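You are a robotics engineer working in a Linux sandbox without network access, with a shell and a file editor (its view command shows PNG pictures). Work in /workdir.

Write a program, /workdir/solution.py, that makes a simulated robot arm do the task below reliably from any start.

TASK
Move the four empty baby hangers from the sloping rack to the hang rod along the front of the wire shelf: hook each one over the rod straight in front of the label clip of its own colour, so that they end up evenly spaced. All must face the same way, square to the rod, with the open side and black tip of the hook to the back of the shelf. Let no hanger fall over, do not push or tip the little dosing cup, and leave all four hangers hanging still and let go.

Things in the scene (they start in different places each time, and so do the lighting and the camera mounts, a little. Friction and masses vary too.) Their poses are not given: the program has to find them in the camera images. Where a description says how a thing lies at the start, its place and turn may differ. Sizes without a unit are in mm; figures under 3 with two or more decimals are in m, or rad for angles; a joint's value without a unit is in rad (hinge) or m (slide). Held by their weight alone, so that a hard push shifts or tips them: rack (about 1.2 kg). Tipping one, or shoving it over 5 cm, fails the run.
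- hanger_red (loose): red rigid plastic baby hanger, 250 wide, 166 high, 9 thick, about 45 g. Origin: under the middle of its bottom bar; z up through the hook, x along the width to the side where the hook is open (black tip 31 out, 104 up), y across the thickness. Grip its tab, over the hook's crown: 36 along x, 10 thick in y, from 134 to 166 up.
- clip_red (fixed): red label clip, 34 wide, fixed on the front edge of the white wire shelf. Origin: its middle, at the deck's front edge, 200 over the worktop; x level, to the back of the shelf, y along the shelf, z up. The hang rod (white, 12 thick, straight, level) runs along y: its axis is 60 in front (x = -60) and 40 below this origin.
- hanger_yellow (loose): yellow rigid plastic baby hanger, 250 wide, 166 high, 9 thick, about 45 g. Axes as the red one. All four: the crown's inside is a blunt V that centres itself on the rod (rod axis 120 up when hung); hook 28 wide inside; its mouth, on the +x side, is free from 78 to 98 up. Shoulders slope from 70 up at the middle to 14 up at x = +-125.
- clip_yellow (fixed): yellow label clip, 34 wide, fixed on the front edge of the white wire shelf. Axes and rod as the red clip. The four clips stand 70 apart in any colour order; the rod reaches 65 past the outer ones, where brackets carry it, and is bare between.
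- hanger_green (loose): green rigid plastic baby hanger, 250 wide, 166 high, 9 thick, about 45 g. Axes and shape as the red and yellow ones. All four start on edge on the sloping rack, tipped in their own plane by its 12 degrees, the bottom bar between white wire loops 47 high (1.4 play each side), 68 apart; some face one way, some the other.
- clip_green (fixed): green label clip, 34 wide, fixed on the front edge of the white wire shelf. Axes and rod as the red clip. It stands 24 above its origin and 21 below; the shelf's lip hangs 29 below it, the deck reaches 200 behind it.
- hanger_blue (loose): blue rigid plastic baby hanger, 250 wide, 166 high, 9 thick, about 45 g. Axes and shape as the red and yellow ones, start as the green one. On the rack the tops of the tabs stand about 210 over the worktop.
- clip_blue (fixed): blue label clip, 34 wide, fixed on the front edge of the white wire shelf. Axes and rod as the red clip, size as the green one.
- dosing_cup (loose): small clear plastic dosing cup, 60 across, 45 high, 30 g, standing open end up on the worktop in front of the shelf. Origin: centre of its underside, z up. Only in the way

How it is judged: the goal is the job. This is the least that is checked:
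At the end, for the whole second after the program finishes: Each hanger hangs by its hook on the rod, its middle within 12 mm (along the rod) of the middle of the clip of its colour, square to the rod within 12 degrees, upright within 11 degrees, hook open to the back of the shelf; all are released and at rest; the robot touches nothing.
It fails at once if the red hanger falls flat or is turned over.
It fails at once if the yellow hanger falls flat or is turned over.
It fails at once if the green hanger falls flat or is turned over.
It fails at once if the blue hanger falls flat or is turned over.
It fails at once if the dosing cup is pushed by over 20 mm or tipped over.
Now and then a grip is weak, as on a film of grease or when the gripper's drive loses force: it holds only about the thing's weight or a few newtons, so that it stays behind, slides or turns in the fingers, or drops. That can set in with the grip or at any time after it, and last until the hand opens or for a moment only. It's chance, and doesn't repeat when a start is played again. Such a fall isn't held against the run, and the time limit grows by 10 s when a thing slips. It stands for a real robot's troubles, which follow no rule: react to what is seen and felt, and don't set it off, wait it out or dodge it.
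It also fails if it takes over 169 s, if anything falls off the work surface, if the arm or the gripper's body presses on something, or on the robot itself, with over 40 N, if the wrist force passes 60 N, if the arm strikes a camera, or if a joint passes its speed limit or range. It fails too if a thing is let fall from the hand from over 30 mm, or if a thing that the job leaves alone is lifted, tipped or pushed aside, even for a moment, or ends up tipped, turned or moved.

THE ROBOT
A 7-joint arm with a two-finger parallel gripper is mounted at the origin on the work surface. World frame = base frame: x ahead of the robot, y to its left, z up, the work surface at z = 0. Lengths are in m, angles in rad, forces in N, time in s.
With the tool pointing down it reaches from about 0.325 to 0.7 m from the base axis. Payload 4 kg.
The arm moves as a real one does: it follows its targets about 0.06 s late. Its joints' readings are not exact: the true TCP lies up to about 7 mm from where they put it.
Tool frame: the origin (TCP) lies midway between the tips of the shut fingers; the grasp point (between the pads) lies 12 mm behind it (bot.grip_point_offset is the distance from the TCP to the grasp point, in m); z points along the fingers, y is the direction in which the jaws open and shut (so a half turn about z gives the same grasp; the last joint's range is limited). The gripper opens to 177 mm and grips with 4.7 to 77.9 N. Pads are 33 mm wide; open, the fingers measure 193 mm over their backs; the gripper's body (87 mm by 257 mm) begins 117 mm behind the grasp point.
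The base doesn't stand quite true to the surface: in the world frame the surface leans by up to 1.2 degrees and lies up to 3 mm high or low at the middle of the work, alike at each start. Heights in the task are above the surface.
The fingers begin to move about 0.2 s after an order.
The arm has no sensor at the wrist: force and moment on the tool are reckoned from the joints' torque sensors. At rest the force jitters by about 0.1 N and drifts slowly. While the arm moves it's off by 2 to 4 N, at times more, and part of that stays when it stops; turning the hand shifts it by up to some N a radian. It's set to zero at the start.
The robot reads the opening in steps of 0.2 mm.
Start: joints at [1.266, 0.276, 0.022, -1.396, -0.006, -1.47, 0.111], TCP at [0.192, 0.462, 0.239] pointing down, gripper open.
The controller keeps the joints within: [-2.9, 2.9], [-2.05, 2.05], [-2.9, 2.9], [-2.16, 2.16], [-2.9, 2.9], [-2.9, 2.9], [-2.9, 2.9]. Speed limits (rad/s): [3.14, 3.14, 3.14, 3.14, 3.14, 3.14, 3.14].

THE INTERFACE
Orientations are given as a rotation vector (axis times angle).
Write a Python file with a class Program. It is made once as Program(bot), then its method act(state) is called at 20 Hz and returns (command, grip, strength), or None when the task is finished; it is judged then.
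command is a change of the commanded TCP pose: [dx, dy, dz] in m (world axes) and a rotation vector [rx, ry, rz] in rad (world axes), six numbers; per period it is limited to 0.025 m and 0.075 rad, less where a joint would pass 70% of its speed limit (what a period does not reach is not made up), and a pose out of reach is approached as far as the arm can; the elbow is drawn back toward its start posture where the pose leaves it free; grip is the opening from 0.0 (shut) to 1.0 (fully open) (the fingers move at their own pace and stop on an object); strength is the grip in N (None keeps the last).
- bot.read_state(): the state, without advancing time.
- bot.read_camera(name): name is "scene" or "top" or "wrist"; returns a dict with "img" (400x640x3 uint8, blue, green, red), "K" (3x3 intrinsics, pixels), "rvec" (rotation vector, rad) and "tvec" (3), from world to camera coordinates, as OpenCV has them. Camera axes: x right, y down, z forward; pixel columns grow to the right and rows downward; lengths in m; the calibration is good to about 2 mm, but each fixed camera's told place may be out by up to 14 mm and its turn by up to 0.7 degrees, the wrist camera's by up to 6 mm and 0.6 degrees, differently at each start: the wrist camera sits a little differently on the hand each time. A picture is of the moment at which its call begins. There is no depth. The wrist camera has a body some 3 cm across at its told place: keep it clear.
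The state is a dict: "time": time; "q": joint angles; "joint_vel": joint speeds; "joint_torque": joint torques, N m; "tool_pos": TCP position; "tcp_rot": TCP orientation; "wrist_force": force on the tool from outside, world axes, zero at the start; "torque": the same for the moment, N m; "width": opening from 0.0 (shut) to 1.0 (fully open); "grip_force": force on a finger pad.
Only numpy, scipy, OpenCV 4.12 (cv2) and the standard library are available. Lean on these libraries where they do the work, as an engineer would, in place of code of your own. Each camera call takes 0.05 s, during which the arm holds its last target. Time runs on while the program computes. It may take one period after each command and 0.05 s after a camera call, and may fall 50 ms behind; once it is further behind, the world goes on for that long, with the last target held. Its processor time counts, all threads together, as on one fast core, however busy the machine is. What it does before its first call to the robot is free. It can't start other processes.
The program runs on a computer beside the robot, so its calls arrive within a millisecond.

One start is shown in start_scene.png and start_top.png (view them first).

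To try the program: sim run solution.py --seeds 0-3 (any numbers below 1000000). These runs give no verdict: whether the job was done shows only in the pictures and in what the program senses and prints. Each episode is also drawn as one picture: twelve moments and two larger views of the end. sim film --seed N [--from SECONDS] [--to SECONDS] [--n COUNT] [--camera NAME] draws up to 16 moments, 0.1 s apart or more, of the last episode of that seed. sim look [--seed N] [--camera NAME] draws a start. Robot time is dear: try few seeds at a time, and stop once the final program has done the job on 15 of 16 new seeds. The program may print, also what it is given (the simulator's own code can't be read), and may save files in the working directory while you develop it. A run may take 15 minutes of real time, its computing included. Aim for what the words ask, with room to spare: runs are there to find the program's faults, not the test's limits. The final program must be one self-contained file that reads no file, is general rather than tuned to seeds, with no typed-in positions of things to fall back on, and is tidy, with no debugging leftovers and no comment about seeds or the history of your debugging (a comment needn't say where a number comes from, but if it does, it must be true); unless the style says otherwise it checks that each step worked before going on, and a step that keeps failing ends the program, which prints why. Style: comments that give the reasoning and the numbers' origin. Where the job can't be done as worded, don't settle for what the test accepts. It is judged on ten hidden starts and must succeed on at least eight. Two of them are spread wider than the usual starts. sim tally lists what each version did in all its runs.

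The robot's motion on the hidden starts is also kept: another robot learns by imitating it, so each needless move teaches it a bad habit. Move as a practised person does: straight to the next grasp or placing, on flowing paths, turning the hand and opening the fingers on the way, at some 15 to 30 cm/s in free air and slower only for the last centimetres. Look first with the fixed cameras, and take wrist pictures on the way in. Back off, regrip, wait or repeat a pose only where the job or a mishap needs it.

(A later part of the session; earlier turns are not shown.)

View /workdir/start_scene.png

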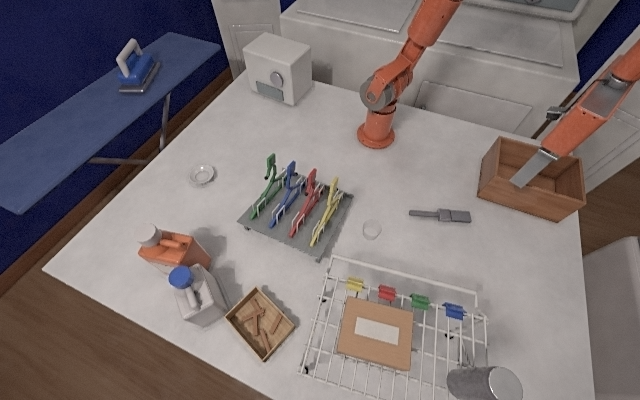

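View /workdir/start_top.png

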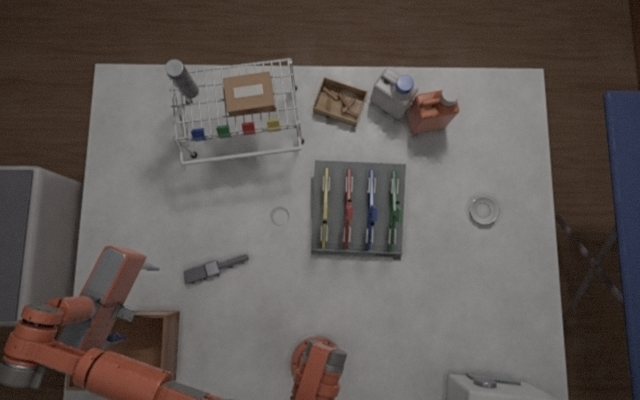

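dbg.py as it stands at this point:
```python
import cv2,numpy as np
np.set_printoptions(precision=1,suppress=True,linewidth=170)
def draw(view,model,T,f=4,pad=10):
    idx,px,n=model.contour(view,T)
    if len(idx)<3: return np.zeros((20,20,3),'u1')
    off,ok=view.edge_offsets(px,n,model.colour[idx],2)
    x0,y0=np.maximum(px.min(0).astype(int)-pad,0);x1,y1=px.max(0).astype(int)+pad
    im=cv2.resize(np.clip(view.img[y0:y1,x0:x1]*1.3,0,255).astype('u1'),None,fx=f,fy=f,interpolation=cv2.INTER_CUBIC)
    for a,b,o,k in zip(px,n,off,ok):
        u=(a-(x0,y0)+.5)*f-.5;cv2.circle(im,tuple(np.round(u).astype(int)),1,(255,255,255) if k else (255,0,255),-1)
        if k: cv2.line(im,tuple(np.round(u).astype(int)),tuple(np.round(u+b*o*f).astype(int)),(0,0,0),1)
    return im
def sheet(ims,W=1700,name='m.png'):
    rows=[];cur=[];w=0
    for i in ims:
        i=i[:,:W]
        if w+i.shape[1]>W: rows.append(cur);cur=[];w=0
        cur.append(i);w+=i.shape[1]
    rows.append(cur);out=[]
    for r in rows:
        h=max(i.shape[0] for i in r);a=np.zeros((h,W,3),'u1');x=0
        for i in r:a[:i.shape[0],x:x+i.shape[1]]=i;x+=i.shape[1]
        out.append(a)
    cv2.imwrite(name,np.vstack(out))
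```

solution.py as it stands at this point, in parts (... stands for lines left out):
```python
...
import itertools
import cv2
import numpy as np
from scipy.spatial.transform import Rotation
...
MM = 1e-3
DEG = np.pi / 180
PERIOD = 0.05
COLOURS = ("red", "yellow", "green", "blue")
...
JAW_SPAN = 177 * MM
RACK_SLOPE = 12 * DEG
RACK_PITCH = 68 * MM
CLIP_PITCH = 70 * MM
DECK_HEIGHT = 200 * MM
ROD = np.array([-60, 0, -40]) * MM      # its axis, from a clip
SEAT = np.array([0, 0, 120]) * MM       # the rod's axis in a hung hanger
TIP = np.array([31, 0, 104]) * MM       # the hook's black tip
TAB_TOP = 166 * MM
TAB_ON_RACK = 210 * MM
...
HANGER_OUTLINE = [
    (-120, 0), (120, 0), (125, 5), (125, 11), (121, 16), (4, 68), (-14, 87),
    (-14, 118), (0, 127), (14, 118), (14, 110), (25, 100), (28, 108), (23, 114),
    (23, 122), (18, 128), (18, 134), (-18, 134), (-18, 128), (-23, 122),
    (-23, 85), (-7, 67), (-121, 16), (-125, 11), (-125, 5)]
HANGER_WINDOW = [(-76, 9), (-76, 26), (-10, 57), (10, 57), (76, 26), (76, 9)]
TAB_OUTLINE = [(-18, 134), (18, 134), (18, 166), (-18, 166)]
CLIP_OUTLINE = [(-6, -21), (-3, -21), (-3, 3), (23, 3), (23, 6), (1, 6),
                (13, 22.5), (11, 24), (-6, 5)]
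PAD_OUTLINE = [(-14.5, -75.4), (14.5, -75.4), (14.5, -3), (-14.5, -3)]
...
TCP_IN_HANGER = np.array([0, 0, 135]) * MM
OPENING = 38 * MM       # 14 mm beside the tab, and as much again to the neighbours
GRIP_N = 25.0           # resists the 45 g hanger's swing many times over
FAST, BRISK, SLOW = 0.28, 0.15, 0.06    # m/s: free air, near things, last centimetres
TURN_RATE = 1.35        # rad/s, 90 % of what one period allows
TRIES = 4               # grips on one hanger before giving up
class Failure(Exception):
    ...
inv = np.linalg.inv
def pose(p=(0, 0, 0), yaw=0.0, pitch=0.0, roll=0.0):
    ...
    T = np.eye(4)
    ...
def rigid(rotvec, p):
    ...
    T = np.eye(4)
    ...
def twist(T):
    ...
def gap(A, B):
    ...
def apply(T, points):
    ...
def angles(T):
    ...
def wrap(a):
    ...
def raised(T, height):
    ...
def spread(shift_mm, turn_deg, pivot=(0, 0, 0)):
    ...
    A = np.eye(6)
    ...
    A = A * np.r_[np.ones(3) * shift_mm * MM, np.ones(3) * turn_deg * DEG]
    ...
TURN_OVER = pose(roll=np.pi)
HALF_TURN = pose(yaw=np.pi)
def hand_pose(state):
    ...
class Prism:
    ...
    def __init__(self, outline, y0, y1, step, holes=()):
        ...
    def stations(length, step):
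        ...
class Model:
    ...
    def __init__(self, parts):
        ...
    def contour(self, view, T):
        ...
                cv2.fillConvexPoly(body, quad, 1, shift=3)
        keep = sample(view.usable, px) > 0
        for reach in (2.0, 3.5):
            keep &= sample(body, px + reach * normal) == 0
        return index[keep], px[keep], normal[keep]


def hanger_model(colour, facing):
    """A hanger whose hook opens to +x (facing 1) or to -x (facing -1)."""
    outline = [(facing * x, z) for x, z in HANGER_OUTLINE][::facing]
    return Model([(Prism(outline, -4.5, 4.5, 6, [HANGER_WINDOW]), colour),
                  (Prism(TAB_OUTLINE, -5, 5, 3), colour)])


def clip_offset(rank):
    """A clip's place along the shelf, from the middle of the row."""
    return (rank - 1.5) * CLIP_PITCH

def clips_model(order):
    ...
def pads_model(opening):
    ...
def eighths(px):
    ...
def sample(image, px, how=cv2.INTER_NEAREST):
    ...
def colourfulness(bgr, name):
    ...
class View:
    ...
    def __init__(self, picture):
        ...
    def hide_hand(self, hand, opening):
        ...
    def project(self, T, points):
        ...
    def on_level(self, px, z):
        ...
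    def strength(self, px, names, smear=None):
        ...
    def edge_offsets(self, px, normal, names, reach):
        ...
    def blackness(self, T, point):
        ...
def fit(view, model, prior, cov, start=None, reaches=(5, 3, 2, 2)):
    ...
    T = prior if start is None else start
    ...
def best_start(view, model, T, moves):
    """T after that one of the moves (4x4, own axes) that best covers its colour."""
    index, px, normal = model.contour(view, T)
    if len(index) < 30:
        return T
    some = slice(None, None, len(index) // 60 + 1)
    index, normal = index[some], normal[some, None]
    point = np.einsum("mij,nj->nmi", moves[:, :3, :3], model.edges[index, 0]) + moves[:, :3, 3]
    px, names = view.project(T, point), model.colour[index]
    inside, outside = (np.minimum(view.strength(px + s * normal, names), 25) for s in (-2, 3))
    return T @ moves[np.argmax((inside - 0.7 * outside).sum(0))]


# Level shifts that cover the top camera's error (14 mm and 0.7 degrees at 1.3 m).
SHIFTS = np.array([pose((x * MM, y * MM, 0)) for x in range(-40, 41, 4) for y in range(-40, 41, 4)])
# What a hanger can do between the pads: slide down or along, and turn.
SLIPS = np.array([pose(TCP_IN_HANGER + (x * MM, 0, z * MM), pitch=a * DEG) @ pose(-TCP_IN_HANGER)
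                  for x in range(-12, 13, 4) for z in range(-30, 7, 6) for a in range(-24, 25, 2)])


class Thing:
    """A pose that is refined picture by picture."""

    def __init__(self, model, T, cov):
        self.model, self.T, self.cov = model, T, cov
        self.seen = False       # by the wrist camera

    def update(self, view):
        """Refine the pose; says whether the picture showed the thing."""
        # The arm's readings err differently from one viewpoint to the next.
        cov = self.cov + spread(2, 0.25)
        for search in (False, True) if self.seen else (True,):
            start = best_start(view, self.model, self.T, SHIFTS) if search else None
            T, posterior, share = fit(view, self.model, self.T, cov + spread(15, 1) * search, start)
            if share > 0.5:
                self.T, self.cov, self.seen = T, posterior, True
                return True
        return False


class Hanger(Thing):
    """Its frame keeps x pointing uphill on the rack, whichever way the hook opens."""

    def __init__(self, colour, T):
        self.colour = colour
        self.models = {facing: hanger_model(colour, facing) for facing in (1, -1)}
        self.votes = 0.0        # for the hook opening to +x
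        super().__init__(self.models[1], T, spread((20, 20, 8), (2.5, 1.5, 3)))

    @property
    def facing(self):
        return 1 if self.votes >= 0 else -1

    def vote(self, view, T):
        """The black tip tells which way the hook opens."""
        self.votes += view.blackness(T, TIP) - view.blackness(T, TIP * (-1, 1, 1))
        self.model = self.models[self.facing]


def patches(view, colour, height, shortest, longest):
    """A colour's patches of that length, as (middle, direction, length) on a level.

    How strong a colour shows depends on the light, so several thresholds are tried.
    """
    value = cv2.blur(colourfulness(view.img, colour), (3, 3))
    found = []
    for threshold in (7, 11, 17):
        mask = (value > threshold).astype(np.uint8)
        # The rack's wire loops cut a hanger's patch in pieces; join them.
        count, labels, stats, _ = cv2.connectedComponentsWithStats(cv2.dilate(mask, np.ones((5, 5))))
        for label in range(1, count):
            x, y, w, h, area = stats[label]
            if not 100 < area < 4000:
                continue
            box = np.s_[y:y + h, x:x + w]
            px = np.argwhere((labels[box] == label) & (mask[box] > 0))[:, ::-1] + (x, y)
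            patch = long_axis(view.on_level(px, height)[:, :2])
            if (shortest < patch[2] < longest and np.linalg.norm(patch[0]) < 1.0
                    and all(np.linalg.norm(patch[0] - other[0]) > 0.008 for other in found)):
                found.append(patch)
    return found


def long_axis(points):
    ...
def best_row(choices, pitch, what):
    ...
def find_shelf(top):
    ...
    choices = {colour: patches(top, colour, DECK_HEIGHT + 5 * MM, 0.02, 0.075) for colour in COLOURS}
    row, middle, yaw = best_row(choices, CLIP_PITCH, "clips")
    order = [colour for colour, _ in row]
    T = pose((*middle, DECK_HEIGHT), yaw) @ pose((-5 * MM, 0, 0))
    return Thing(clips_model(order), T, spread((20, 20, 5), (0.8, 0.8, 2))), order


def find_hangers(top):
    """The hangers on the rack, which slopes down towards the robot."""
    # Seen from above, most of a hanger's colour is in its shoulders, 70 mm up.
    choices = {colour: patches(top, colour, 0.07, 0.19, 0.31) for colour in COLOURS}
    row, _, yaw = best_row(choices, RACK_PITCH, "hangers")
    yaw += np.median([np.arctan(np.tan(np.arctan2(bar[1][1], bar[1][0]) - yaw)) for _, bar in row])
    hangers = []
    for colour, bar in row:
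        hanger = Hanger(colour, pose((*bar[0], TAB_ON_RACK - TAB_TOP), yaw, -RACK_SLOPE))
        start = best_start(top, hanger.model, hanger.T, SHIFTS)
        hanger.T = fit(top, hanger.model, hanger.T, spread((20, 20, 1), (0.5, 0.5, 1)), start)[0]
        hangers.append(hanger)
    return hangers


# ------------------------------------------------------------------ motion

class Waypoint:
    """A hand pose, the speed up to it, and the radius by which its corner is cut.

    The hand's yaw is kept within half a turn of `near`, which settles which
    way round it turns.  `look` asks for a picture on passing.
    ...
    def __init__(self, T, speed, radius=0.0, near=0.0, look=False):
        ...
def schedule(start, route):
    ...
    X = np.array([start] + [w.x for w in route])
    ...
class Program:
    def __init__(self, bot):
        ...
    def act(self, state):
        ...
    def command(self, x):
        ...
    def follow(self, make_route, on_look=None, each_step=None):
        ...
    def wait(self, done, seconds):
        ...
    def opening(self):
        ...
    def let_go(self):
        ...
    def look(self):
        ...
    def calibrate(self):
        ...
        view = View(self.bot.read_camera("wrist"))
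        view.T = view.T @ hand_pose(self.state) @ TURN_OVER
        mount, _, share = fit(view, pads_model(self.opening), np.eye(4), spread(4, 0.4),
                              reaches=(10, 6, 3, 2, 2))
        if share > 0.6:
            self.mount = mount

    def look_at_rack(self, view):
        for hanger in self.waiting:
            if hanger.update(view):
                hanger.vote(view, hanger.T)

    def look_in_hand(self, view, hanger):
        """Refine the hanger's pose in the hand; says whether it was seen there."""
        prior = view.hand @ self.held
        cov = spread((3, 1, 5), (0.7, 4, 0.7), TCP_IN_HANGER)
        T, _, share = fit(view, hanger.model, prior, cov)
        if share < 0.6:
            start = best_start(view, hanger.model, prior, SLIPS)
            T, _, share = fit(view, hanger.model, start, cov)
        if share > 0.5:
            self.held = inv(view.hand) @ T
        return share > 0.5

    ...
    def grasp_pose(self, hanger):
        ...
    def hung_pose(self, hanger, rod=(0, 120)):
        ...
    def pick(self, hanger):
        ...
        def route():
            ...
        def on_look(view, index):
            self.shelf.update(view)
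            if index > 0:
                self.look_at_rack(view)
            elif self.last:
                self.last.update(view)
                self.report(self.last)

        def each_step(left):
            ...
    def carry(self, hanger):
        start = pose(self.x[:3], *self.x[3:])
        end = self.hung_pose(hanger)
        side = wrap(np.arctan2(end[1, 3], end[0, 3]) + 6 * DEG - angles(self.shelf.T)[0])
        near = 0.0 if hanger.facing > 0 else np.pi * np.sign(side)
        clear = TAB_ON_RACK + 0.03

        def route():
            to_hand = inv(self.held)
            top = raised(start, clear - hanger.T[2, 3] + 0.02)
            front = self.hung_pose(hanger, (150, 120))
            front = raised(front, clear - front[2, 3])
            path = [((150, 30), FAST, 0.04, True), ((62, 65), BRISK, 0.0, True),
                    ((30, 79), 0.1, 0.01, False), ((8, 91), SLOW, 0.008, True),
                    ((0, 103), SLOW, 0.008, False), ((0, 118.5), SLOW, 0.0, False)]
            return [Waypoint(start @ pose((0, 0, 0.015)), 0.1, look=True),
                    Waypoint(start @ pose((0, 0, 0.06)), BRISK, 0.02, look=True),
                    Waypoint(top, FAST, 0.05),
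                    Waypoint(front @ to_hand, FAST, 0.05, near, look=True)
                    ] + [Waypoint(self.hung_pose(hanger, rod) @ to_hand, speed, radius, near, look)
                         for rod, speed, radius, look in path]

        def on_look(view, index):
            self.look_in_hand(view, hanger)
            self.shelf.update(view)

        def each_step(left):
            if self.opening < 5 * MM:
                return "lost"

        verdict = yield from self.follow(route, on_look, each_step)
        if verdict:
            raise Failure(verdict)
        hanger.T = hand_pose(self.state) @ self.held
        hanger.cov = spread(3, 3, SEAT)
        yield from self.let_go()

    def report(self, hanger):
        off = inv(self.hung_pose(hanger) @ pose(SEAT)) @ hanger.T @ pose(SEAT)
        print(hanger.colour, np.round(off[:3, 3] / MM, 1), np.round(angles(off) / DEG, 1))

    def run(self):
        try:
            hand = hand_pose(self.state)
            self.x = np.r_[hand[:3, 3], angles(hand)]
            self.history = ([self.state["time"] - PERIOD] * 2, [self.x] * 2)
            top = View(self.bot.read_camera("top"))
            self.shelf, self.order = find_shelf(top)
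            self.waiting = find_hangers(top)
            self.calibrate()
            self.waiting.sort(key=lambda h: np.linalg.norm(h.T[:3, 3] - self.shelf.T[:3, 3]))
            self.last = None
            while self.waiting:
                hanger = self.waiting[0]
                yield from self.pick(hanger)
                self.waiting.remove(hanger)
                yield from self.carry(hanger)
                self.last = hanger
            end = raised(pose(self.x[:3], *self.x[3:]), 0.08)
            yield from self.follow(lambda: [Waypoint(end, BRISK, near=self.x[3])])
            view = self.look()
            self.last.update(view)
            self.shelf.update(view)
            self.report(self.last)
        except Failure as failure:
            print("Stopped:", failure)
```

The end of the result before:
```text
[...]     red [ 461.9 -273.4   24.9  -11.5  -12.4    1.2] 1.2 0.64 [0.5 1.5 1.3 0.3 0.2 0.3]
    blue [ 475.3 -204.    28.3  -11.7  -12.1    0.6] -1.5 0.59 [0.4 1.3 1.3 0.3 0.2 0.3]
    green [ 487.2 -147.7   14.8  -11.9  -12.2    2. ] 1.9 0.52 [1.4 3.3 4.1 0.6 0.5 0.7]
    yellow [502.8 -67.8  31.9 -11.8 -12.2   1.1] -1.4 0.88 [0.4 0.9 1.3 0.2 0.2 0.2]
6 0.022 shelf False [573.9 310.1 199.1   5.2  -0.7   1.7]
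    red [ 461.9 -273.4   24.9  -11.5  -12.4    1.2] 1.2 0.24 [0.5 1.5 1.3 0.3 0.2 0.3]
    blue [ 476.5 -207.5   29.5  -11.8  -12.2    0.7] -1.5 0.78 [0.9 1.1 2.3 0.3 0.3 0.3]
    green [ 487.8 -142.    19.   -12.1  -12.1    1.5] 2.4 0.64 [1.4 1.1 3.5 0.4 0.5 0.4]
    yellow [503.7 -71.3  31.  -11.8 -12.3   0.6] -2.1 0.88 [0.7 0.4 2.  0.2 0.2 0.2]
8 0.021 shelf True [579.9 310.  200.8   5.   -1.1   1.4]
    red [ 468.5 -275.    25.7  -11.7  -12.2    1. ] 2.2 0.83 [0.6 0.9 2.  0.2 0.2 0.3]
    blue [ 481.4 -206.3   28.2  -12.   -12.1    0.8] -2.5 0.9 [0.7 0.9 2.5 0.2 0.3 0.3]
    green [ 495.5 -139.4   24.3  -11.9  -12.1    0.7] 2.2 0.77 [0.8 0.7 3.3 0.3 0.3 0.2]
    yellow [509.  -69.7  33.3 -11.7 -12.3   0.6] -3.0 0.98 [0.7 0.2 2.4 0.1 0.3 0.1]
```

```bash
cd /workdir; python3 - <<'E'
s=open('solution.py').read()
def rep(a,b):
    global s
    assert a in s,a
    s=s.replace(a,b)
rep('''def hanger_model(colour, facing):
    """A hanger whose hook opens to +x (facing 1) or to -x (facing -1)."""
    outline = [(facing * x, z) for x, z in HANGER_OUTLINE][::facing]
    return Model([(Prism(outline, -4.5, 4.5, 6, [HANGER_WINDOW]), colour),
                  (Prism(TAB_OUTLINE, -5, 5, 3), colour)])
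''','''def hanger_parts(colour, facing, y=0.0):
    """A hanger at y (mm) whose hook opens to +x (facing 1) or to -x (facing -1)."""
    outline = [(facing * x, z) for x, z in HANGER_OUTLINE][::facing]
    return [(Prism(outline, y - 4.5, y + 4.5, 6, [HANGER_WINDOW]), colour),
            (Prism(TAB_OUTLINE, y - 5, y + 5, 3), colour)]
''')
a=s.index('class Hanger(Thing)');b=s.index('    @property\n    def facing')
s=s[:a]+'''class Hanger:
    """Its frame keeps x pointing uphill on the rack, whichever way the hook opens."""

    def __init__(self, colour, rank):
        self.colour = colour
        y = (rank - 1.5) * RACK_PITCH
        self.slot = pose((0, y, 0))     # in the rack
        self.models = {facing: Model(hanger_parts(colour, facing)) for facing in (1, -1)}
        self.parts_in_rack = {facing: hanger_parts(colour, facing, y / MM) for facing in (1, -1)}
        self.votes = 0.0        # for the hook opening to +x
        self.T = None

    @property
    def model(self):
        return self.models[self.facing]

'''+s[b:]
rep("        self.model = self.models[self.facing]\n","")
rep('''def patches(''','''def rack_model(hangers):
    """The hangers as one row, whose known spacing gives its distance."""
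    return Model([part for hanger in hangers for part in hanger.parts_in_rack[hanger.facing]])


def patches(''')
a=s.index('    hangers = []\n    for colour, bar');b=s.index('# ------------------------------------------------------------------ motion')
s=s[:a]+'''    hangers = [Hanger(colour, rank) for rank, (colour, _) in enumerate(row)]
    model = rack_model(hangers)
    T = pose((*middle, TAB_ON_RACK - TAB_TOP - 8 * MM), yaw, -RACK_SLOPE)
    T = fit(top, model, T, spread((20, 20, 1), (0.5, 0.5, 1)), best_start(top, model, T, SHIFTS))[0]
    for hanger in hangers:
        hanger.T = T @ hanger.slot
        hanger.vote(top, hanger.T)
    return Thing(model, T, spread((20, 20, 8), (1, 1, 2))), hangers


'''+s[b:]
rep("row, _, yaw = best_row(choices, RACK","row, middle, yaw = best_row(choices, RACK")
rep("def find_hangers","def find_rack")
rep("self.waiting = find_hangers(top)","self.rack, self.waiting = find_rack(top)")
rep('''    def look_at_rack(self, view):
        for hanger in self.waiting:
            if hanger.update(view):
                hanger.vote(view, hanger.T)
''','''    def look_at_rack(self, view, target):
        self.rack.model = rack_model(self.waiting)
        if self.rack.update(view):
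            for hanger in self.waiting:
                hanger.T = self.rack.T @ hanger.slot
                hanger.vote(view, hanger.T)
            target.T = fit(view, target.model, target.T, spread((3, 1, 0.7), (1.5, 0.3, 0.3)))[0]
''')
rep("self.look_at_rack(view)","self.look_at_rack(view, hanger)")
rep('''                self.last.update(view)
                self.report(self.last)''','''                self.report(view, self.last)''')
rep('''            self.last.update(view)
            self.shelf.update(view)
            self.report(self.last)''','''            self.shelf.update(view)
            self.report(view, self.last)''')
rep('''    def report(self, hanger):
''','''    def report(self, view, hanger):
        hanger.T, _, share = fit(view, hanger.model, hanger.T, spread(3, 3, SEAT))
''')
rep("        hanger.cov = spread(3, 3, SEAT)\n","")
rep("angles(off) / DEG, 1))","angles(off) / DEG, 1), share)")
rep("cov = self.cov + spread(2, 0.25)","cov = self.cov + spread((2, 2, 1), 0.2)")
rep("cov + spread(15, 1) * search","cov + spread((15, 15, 0), 0) * search")
open('solution.py','w').write(s)
E
cat > devtail.py <<'E'

import pickle,time as _t
_P=Program
_fit=fit
_LOG=dict(st=[],pics=[],fits=[],cmd=[])
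def fit(view,model,prior,cov,start=None,reaches=(5,3,2,2)):
    r=_fit(view,model,prior,cov,start,reaches)
    import sys
    f=sys._getframe(1)
    _LOG['fits'].append(dict(pic=len(_LOG['pics'])-1,who=f.f_code.co_name,cols=list(dict.fromkeys(model.colour.tolist())),np=len(model.prisms),T=r[0],cov=r[1],share=r[2],prior=prior,vT=view.T,hand=getattr(view,'hand',None)))
    return r
class _Bot:
    def __init__(s,b): s.b=b;s.grip_point_offset=b.grip_point_offset
    def read_state(s): return s.b.read_state()
    def read_camera(s,n):
        st=s.b.read_state();c=s.b.read_camera(n);_LOG['pics'].append((n,st,c));return c
class Program(_P):
    def __init__(s,bot): super().__init__(_Bot(bot))
    def act(s,st):
        _LOG['st'].append(st)
        try: r=super().act(st)
        except Exception:
            import traceback;print(traceback.format_exc());r=None
        _LOG['cmd'].append((s.x,s.grip))
        if r is None:
            _LOG['mount']=s.mount
            _LOG['facing']={h.colour:(h.facing,h.votes) for h in getattr(s,'hangers',[])}
            for n in('scene','top','wrist'): s.bot.read_camera(n)
            pickle.dump(_LOG,open('/workdir/data/last.pkl','wb'))
        return r
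E
sed -i 's/^            self.last = None/            self.last = None\n            self.hangers = list(self.waiting)/' solution.py
cat > run.sh <<'E'
cat solution.py devtail.py > dev.py
for s in "$@"; do rm -f data/last.pkl; sim run dev.py --seeds $s | grep -v '^1 run'; mv data/last.pkl data/r$s.pkl; done
E
cat > ana.py <<'E'
from solution import *
from dbg import *
import pickle,sys
def pr(T): return np.r_[T[:3,3]*1e3,angles(T)/DEG]
if __name__=='__main__':
  L=pickle.load(open(f'data/r{sys.argv[1]}.pkl','rb'));print(L['facing'],twist(L['mount'])*1e3)
  for f in L['fits']:
    if f['share']==0: continue
    n,st,c=L['pics'][f['pic']];T=f['T']
    if f['who']=='look_in_hand': T=inv(f['hand'])@T@pose(TCP_IN_HANGER)
    print(f['pic'],'%.2f'%st['time'],f['who'][:12].ljust(12),''.join(c[0] for c in f['cols']).ljust(4),f['np'],pr(T),'%.2f'%f['share'],' hand',pr(hand_pose(st))[:4].round(),'w%.1f'%(st['width']*177))
E
bash run.sh 1; python3 ana.py 1
```

```text
seed 1: ran (44.36 s, 0.06 s of it while the program computed)
  peaks (forces smoothed over 0.04 s; joint_speed as a share of its limit): {'wrist_N': 5.52, 'joint_speed': 0.41}
  printed:
    yellow [ 0.3 -0.2  1.9] [0.2 1.  0.5] 0.9622641509433962
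    green [-1.8  2.2  1.7] [-0.2 -0.5  0.3] 0.6173913043478261
    blue [-0.1 -0.   0.5] [0.3 0.2 0.4] 0.9649122807017544
    red [-1.3  0.1  1.6] [0.  0.5 0. ] 0.7251908396946565
seed 1 drawn, picture: /workdir/pics/film_14_1.png
{'yellow': (-1, -0.7077943682670593), 'green': (1, 4.245348274707794), 'blue': (-1, -4.078074514865875), 'red': (1, 5.765131920576096)} [-2.1 -3.7 -1.8 -0.3  1.1 -4.4]
0 0.00 find_rack    rbgy 8 [ 468.8 -152.8   37.   -12.3  -11.9    0.7] 0.93  hand [189. 462. 235.  68.] w177.0
1 0.11 calibrate    p    2 [-2.1 -3.7 -1.8 -0.3  0.1 -0. ] 1.00  hand [189. 462. 235.  68.] w177.0
3 2.51 update       rbyg 4 [576.7 312.8 198.7   4.5  -0.4   0.6] 0.93  hand [445. -18. 281.  -7.] w38.0
3 2.51 update       ygbr 8 [ 483.9 -167.6   36.7  -11.8  -12.1    0.4] 0.80  hand [445. -18. 281.  -7.] w38.0
3 2.51 look_at_rack y    2 [504.7 -67.3  37.4 -11.9 -12.    0.6] 0.99  hand [445. -18. 281.  -7.] w38.0
4 2.96 update       ygbr 8 [ 483.5 -168.4   36.1  -11.7  -12.1    0.5] 0.83  hand [476. -61. 235. -12.] w38.0
4 2.96 look_at_rack y    2 [504.1 -67.7  36.9 -11.6 -12.    1. ] 0.99  hand [476. -61. 235. -12.] w38.0
5 4.36 look_in_hand y    2 [ -0.8  -0.2  -0.9   0.2 -12.5   0.3] 0.98  hand [474. -64. 179. -11.] w9.9
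6 4.66 look_in_hand y    2 [ -0.9  -0.5  -2.2   0.2 -12.5   0.6] 1.00  hand [476. -65. 216. -11.] w9.9
7 7.66 look_in_hand y    2 [ -0.1  -0.4  -3.    0.  -12.4   0.7] 1.00  hand [371. 307. 370. 173.] w9.9
7 7.66 update       rbyg 4 [578.5 310.7 201.1   4.3  -0.6   0.6] 0.87  hand [371. 307. 370. 173.] w9.9
8 8.11 look_in_hand y    2 [  0.1  -0.5  -3.7  -0.1 -12.4   0.8] 1.00  hand [ 369.  332.  286. -176.] w9.9
9 8.71 look_in_hand y    2 [  0.5  -0.5  -4.4   0.  -12.3   0.8] 0.99  hand [ 444.  335.  237. -176.] w9.9
10 9.51 look_in_hand y    2 [  0.7  -0.5  -4.8  -0.1 -12.3   0.9] 1.00  hand [ 502.  341.  211. -176.] w9.9
10 9.51 update       rbyg 4 [577.5 309.7 202.6   4.2  -0.7   0.3] 0.88  hand [ 502.  341.  211. -176.] w9.9
11 11.06 update       rbyg 4 [577.4 309.4 202.2   4.3  -0.8   0.4] 1.00  hand [ 515.  334.  249. -179.] w38.0
11 11.06 report       y    2 [ 519.1  340.2   43.5 -175.5    1.9    0.2] 0.96  hand [ 515.  334.  249. -179.] w38.0
12 13.51 update       rbyg 4 [576.2 309.7 202.    4.3  -0.9   0.4] 0.83  hand [445. -99. 275.  -0.] w38.0
12 13.51 update       gbr  6 [ 483.6 -168.9   36.6  -11.6  -12.2    0.2] 0.87  hand [445. -99. 275.  -0.] w38.0
12 13.51 look_at_rack g    2 [ 490.2 -135.5   36.7  -11.6  -12.2    0.2] 0.93  hand [445. -99. 275.  -0.] w38.0
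13 13.91 update       gbr  6 [ 484.  -168.8   36.7  -11.7  -12.2    0.4] 0.87  hand [ 448. -129.  235.  -10.] w38.0
13 13.91 look_at_rack g    2 [ 491.3 -134.6   37.   -11.8  -12.2    1.1] 0.93  hand [ 448. -129.  235.  -10.] w38.0
14 15.36 look_in_hand g    2 [ 0.1 -0.2 -1.   0.2 -0.2  0.4] 0.95  hand [ 460. -131.  179.  -12.] w9.9
15 15.66 look_in_hand g    2 [ 0.5 -0.5 -2.6  0.1 -0.   0.7] 0.93  hand [ 453. -130.  215.  -12.] w9.9
16 18.16 look_in_hand g    2 [ 0.6 -0.8 -4.1  0.1  0.2  0.9] 0.89  hand [365. 374. 369.   3.] w9.9
16 18.16 update       rbyg 4 [573.1 311.9 199.3   4.4  -1.2   0.5] 0.96  hand [365. 374. 369.   3.] w9.9
17 18.56 look_in_hand g    2 [ 1.5 -0.9 -5.4  0.   0.3  1. ] 0.87  hand [359. 402. 288.   5.] w9.9
17 18.56 update       rbyg 4 [573.7 311.  199.4   4.4  -1.2   0.5] 0.77  hand [359. 402. 288.   5.] w9.9
18 19.21 look_in_hand g    2 [ 2.2 -1.  -6.8 -0.   0.5  1.1] 0.62  hand [437. 405. 235.   4.] w9.9
18 19.21 update       rbyg 4 [573.8 310.1 198.7   4.3  -1.3   0.4] 0.83  hand [437. 405. 235.   4.] w9.9
19 20.01 look_in_hand g    2 [ 2.5 -0.9 -6.6 -0.   0.9  1. ] 0.38  hand [491. 411. 210.   4.] w9.9
19 20.01 look_in_hand g    2 [ -0.    0.2 -29.4   0.3   1.    1.2] 0.39  hand [491. 411. 210.   4.] w9.9
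19 20.01 update       rbyg 4 [573.7 309.5 198.7   4.4  -1.1   0.4] 0.75  hand [491. 411. 210.   4.] w9.9
20 21.56 update       rbyg 4 [573.7 310.  198.6   4.3  -1.1   0.4] 0.82  hand [502. 401. 257.   4.] w38.0
20 21.56 report       g    2 [508.1 414.3  40.    4.1  -1.6   0.7] 0.62  hand [502. 401. 257.   4.] w38.0
21 23.71 update       br   4 [ 483.8 -168.8   36.   -11.7  -12.2    0.5] 0.93  hand [ 450. -169.  278.  -11.] w38.0
21 23.71 look_at_rack b    2 [ 476.6 -201.8   35.7  -11.7  -12.2    0.6] 1.00  hand [ 450. -169.  278.  -11.] w38.0
22 24.11 update       br   4 [ 483.5 -168.9   35.2  -11.7  -12.3    0.6] 0.91  hand [ 449. -198.  234.  -12.] w38.0
22 24.11 look_at_rack b    2 [ 477.  -201.5   34.8  -11.7  -12.2    1.1] 0.97  hand [ 449. -198.  234.  -12.] w38.0
23 25.56 look_in_hand b    2 [ -0.5  -0.3  -0.1   0.1 -12.3   0.4] 0.98  hand [ 447. -198.  177.  -11.] w9.9
24 25.86 look_in_hand b    2 [ -0.9  -0.6  -0.9   0.  -12.5   0.6] 1.00  hand [ 448. -199.  214.  -11.] w9.9
25 28.91 look_in_hand b    2 [ -0.4  -0.7  -2.3   0.1 -12.5   0.8] 0.98  hand [370. 238. 366. 175.] w9.9
25 28.91 update       rbyg 4 [579.5 310.9 200.6   4.3  -1.2   0.7] 0.87  hand [370. 238. 366. 175.] w9.9
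26 29.31 look_in_hand b    2 [  0.3  -0.8  -3.6   0.1 -12.4   0.9] 1.00  hand [ 373.  260.  287. -176.] w9.9
27 29.96 look_in_hand b    2 [  1.1  -0.8  -4.7  -0.  -12.2   1.1] 1.00  hand [ 451.  268.  233. -176.] w9.9
28 30.76 look_in_hand b    2 [  1.8  -0.8  -5.7   0.  -12.1   1.1] 1.00  hand [ 511.  268.  209. -176.] w9.9
28 30.76 update       rbyg 4 [579.  310.4 201.    4.3  -1.2   0.7] 0.73  hand [ 511.  268.  209. -176.] w9.9
29 32.26 update       rbyg 4 [578.2 309.6 201.3   4.4  -1.3   0.6] 0.94  hand [ 522.  265.  247. -179.] w38.0
29 32.26 report       b    2 [ 525.1  271.3   40.1 -175.3    1.5   -0.2] 0.96  hand [ 522.  265.  247. -179.] w38.0
30 34.71 update       r    2 [ 483.  -169.9   35.2  -11.8  -12.3    0.5] 0.97  hand [ 419. -228.  274.    1.] w38.0
30 34.71 look_at_rack r    2 [ 462.4 -270.    34.4  -11.9  -12.4    0.4] 0.97  hand [ 419. -228.  274.    1.] w38.0
31 35.16 update       r    2 [ 483.3 -169.9   35.2  -11.7  -12.4    0.7] 0.95  hand [ 422. -260.  228.  -10.] w38.0
31 35.16 look_at_rack r    2 [ 463.2 -269.7   34.   -11.6  -12.5    0.9] 0.97  hand [ 422. -260.  228.  -10.] w38.0
32 36.56 look_in_hand r    2 [ 0.7 -0.2 -1.5  0.2 -0.1  0.5] 0.98  hand [ 431. -265.  175.  -12.] w9.9
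33 36.86 look_in_hand r    2 [ 0.7 -0.3 -2.6  0.1 -0.1  0.7] 0.96  hand [ 425. -265.  212.  -12.] w9.9
34 39.06 look_in_hand r    2 [-0.  -0.8 -4.5  0.1 -0.4  1. ] 0.98  hand [380. 158. 372.   3.] w9.9
34 39.06 update       rbyg 4 [574.7 311.1 200.9   4.5  -1.4   0.7] 0.92  hand [380. 158. 372.   3.] w9.9
35 39.51 look_in_hand r    2 [ 0.5 -0.7 -5.1  0.1 -0.3  1. ] 0.98  hand [378. 191. 283.   5.] w9.9
35 39.51 update       rbyg 4 [574.8 310.7 201.8   4.5  -1.4   0.7] 0.96  hand [378. 191. 283.   5.] w9.9
36 40.11 look_in_hand r    2 [ 0.3 -0.7 -5.2 -0.  -0.4  1. ] 0.86  hand [449. 200. 236.   5.] w9.9
36 40.11 update       rbyg 4 [574.4 309.5 201.9   4.5  -1.4   0.8] 0.92  hand [449. 200. 236.   5.] w9.9
37 40.91 look_in_hand r    2 [ 0.7 -0.7 -5.3 -0.  -0.2  0.9] 0.66  hand [510. 198. 210.   4.] w9.9
37 40.91 update       rbyg 4 [574.5 309.3 202.    4.5  -1.4   1.1] 0.83  hand [510. 198. 210.   4.] w9.9
38 42.86 update       rbyg 4 [574.6 309.6 201.5   4.5  -1.4   1.1] 0.81  hand [523. 201. 260.   5.] w38.0
38 42.86 report       r    2 [524.5 203.6  39.5   4.5  -0.9   1.2] 0.73  hand [523. 201. 260.   5.] w38.0
```

View /workdir/pics/film_14_1.png

```bash
cd /workdir; cat > show.py <<'E'
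from ana import *
def views(L):
    class B:
        def read_state(s):return s.st
        def read_camera(s,n):return s.c
    b=B();P=Program(b);P.mount=L['mount']
    def get(i):
        _,b.st,b.c=L['pics'][i];return P.look()
    return get
if __name__=='__main__':
    L=pickle.load(open(f'data/r{sys.argv[1]}.pkl','rb'));get=views(L);ims=[]
    for i in map(int,sys.argv[2:]):
        v=get(i)
        for f in L['fits']:
            if f['pic']==i and f['np']==2 and f['cols']!=['pad']:
                c=f['cols'][0];ims.append(draw(v,Model(hanger_parts(c,L['facing'][c][0])),f['T'],4,25));break
    sheet(ims,2000)
E
python3 show.py 1 4 5 8 14 17 19 23 26 32 37
```

View /workdir/m.png

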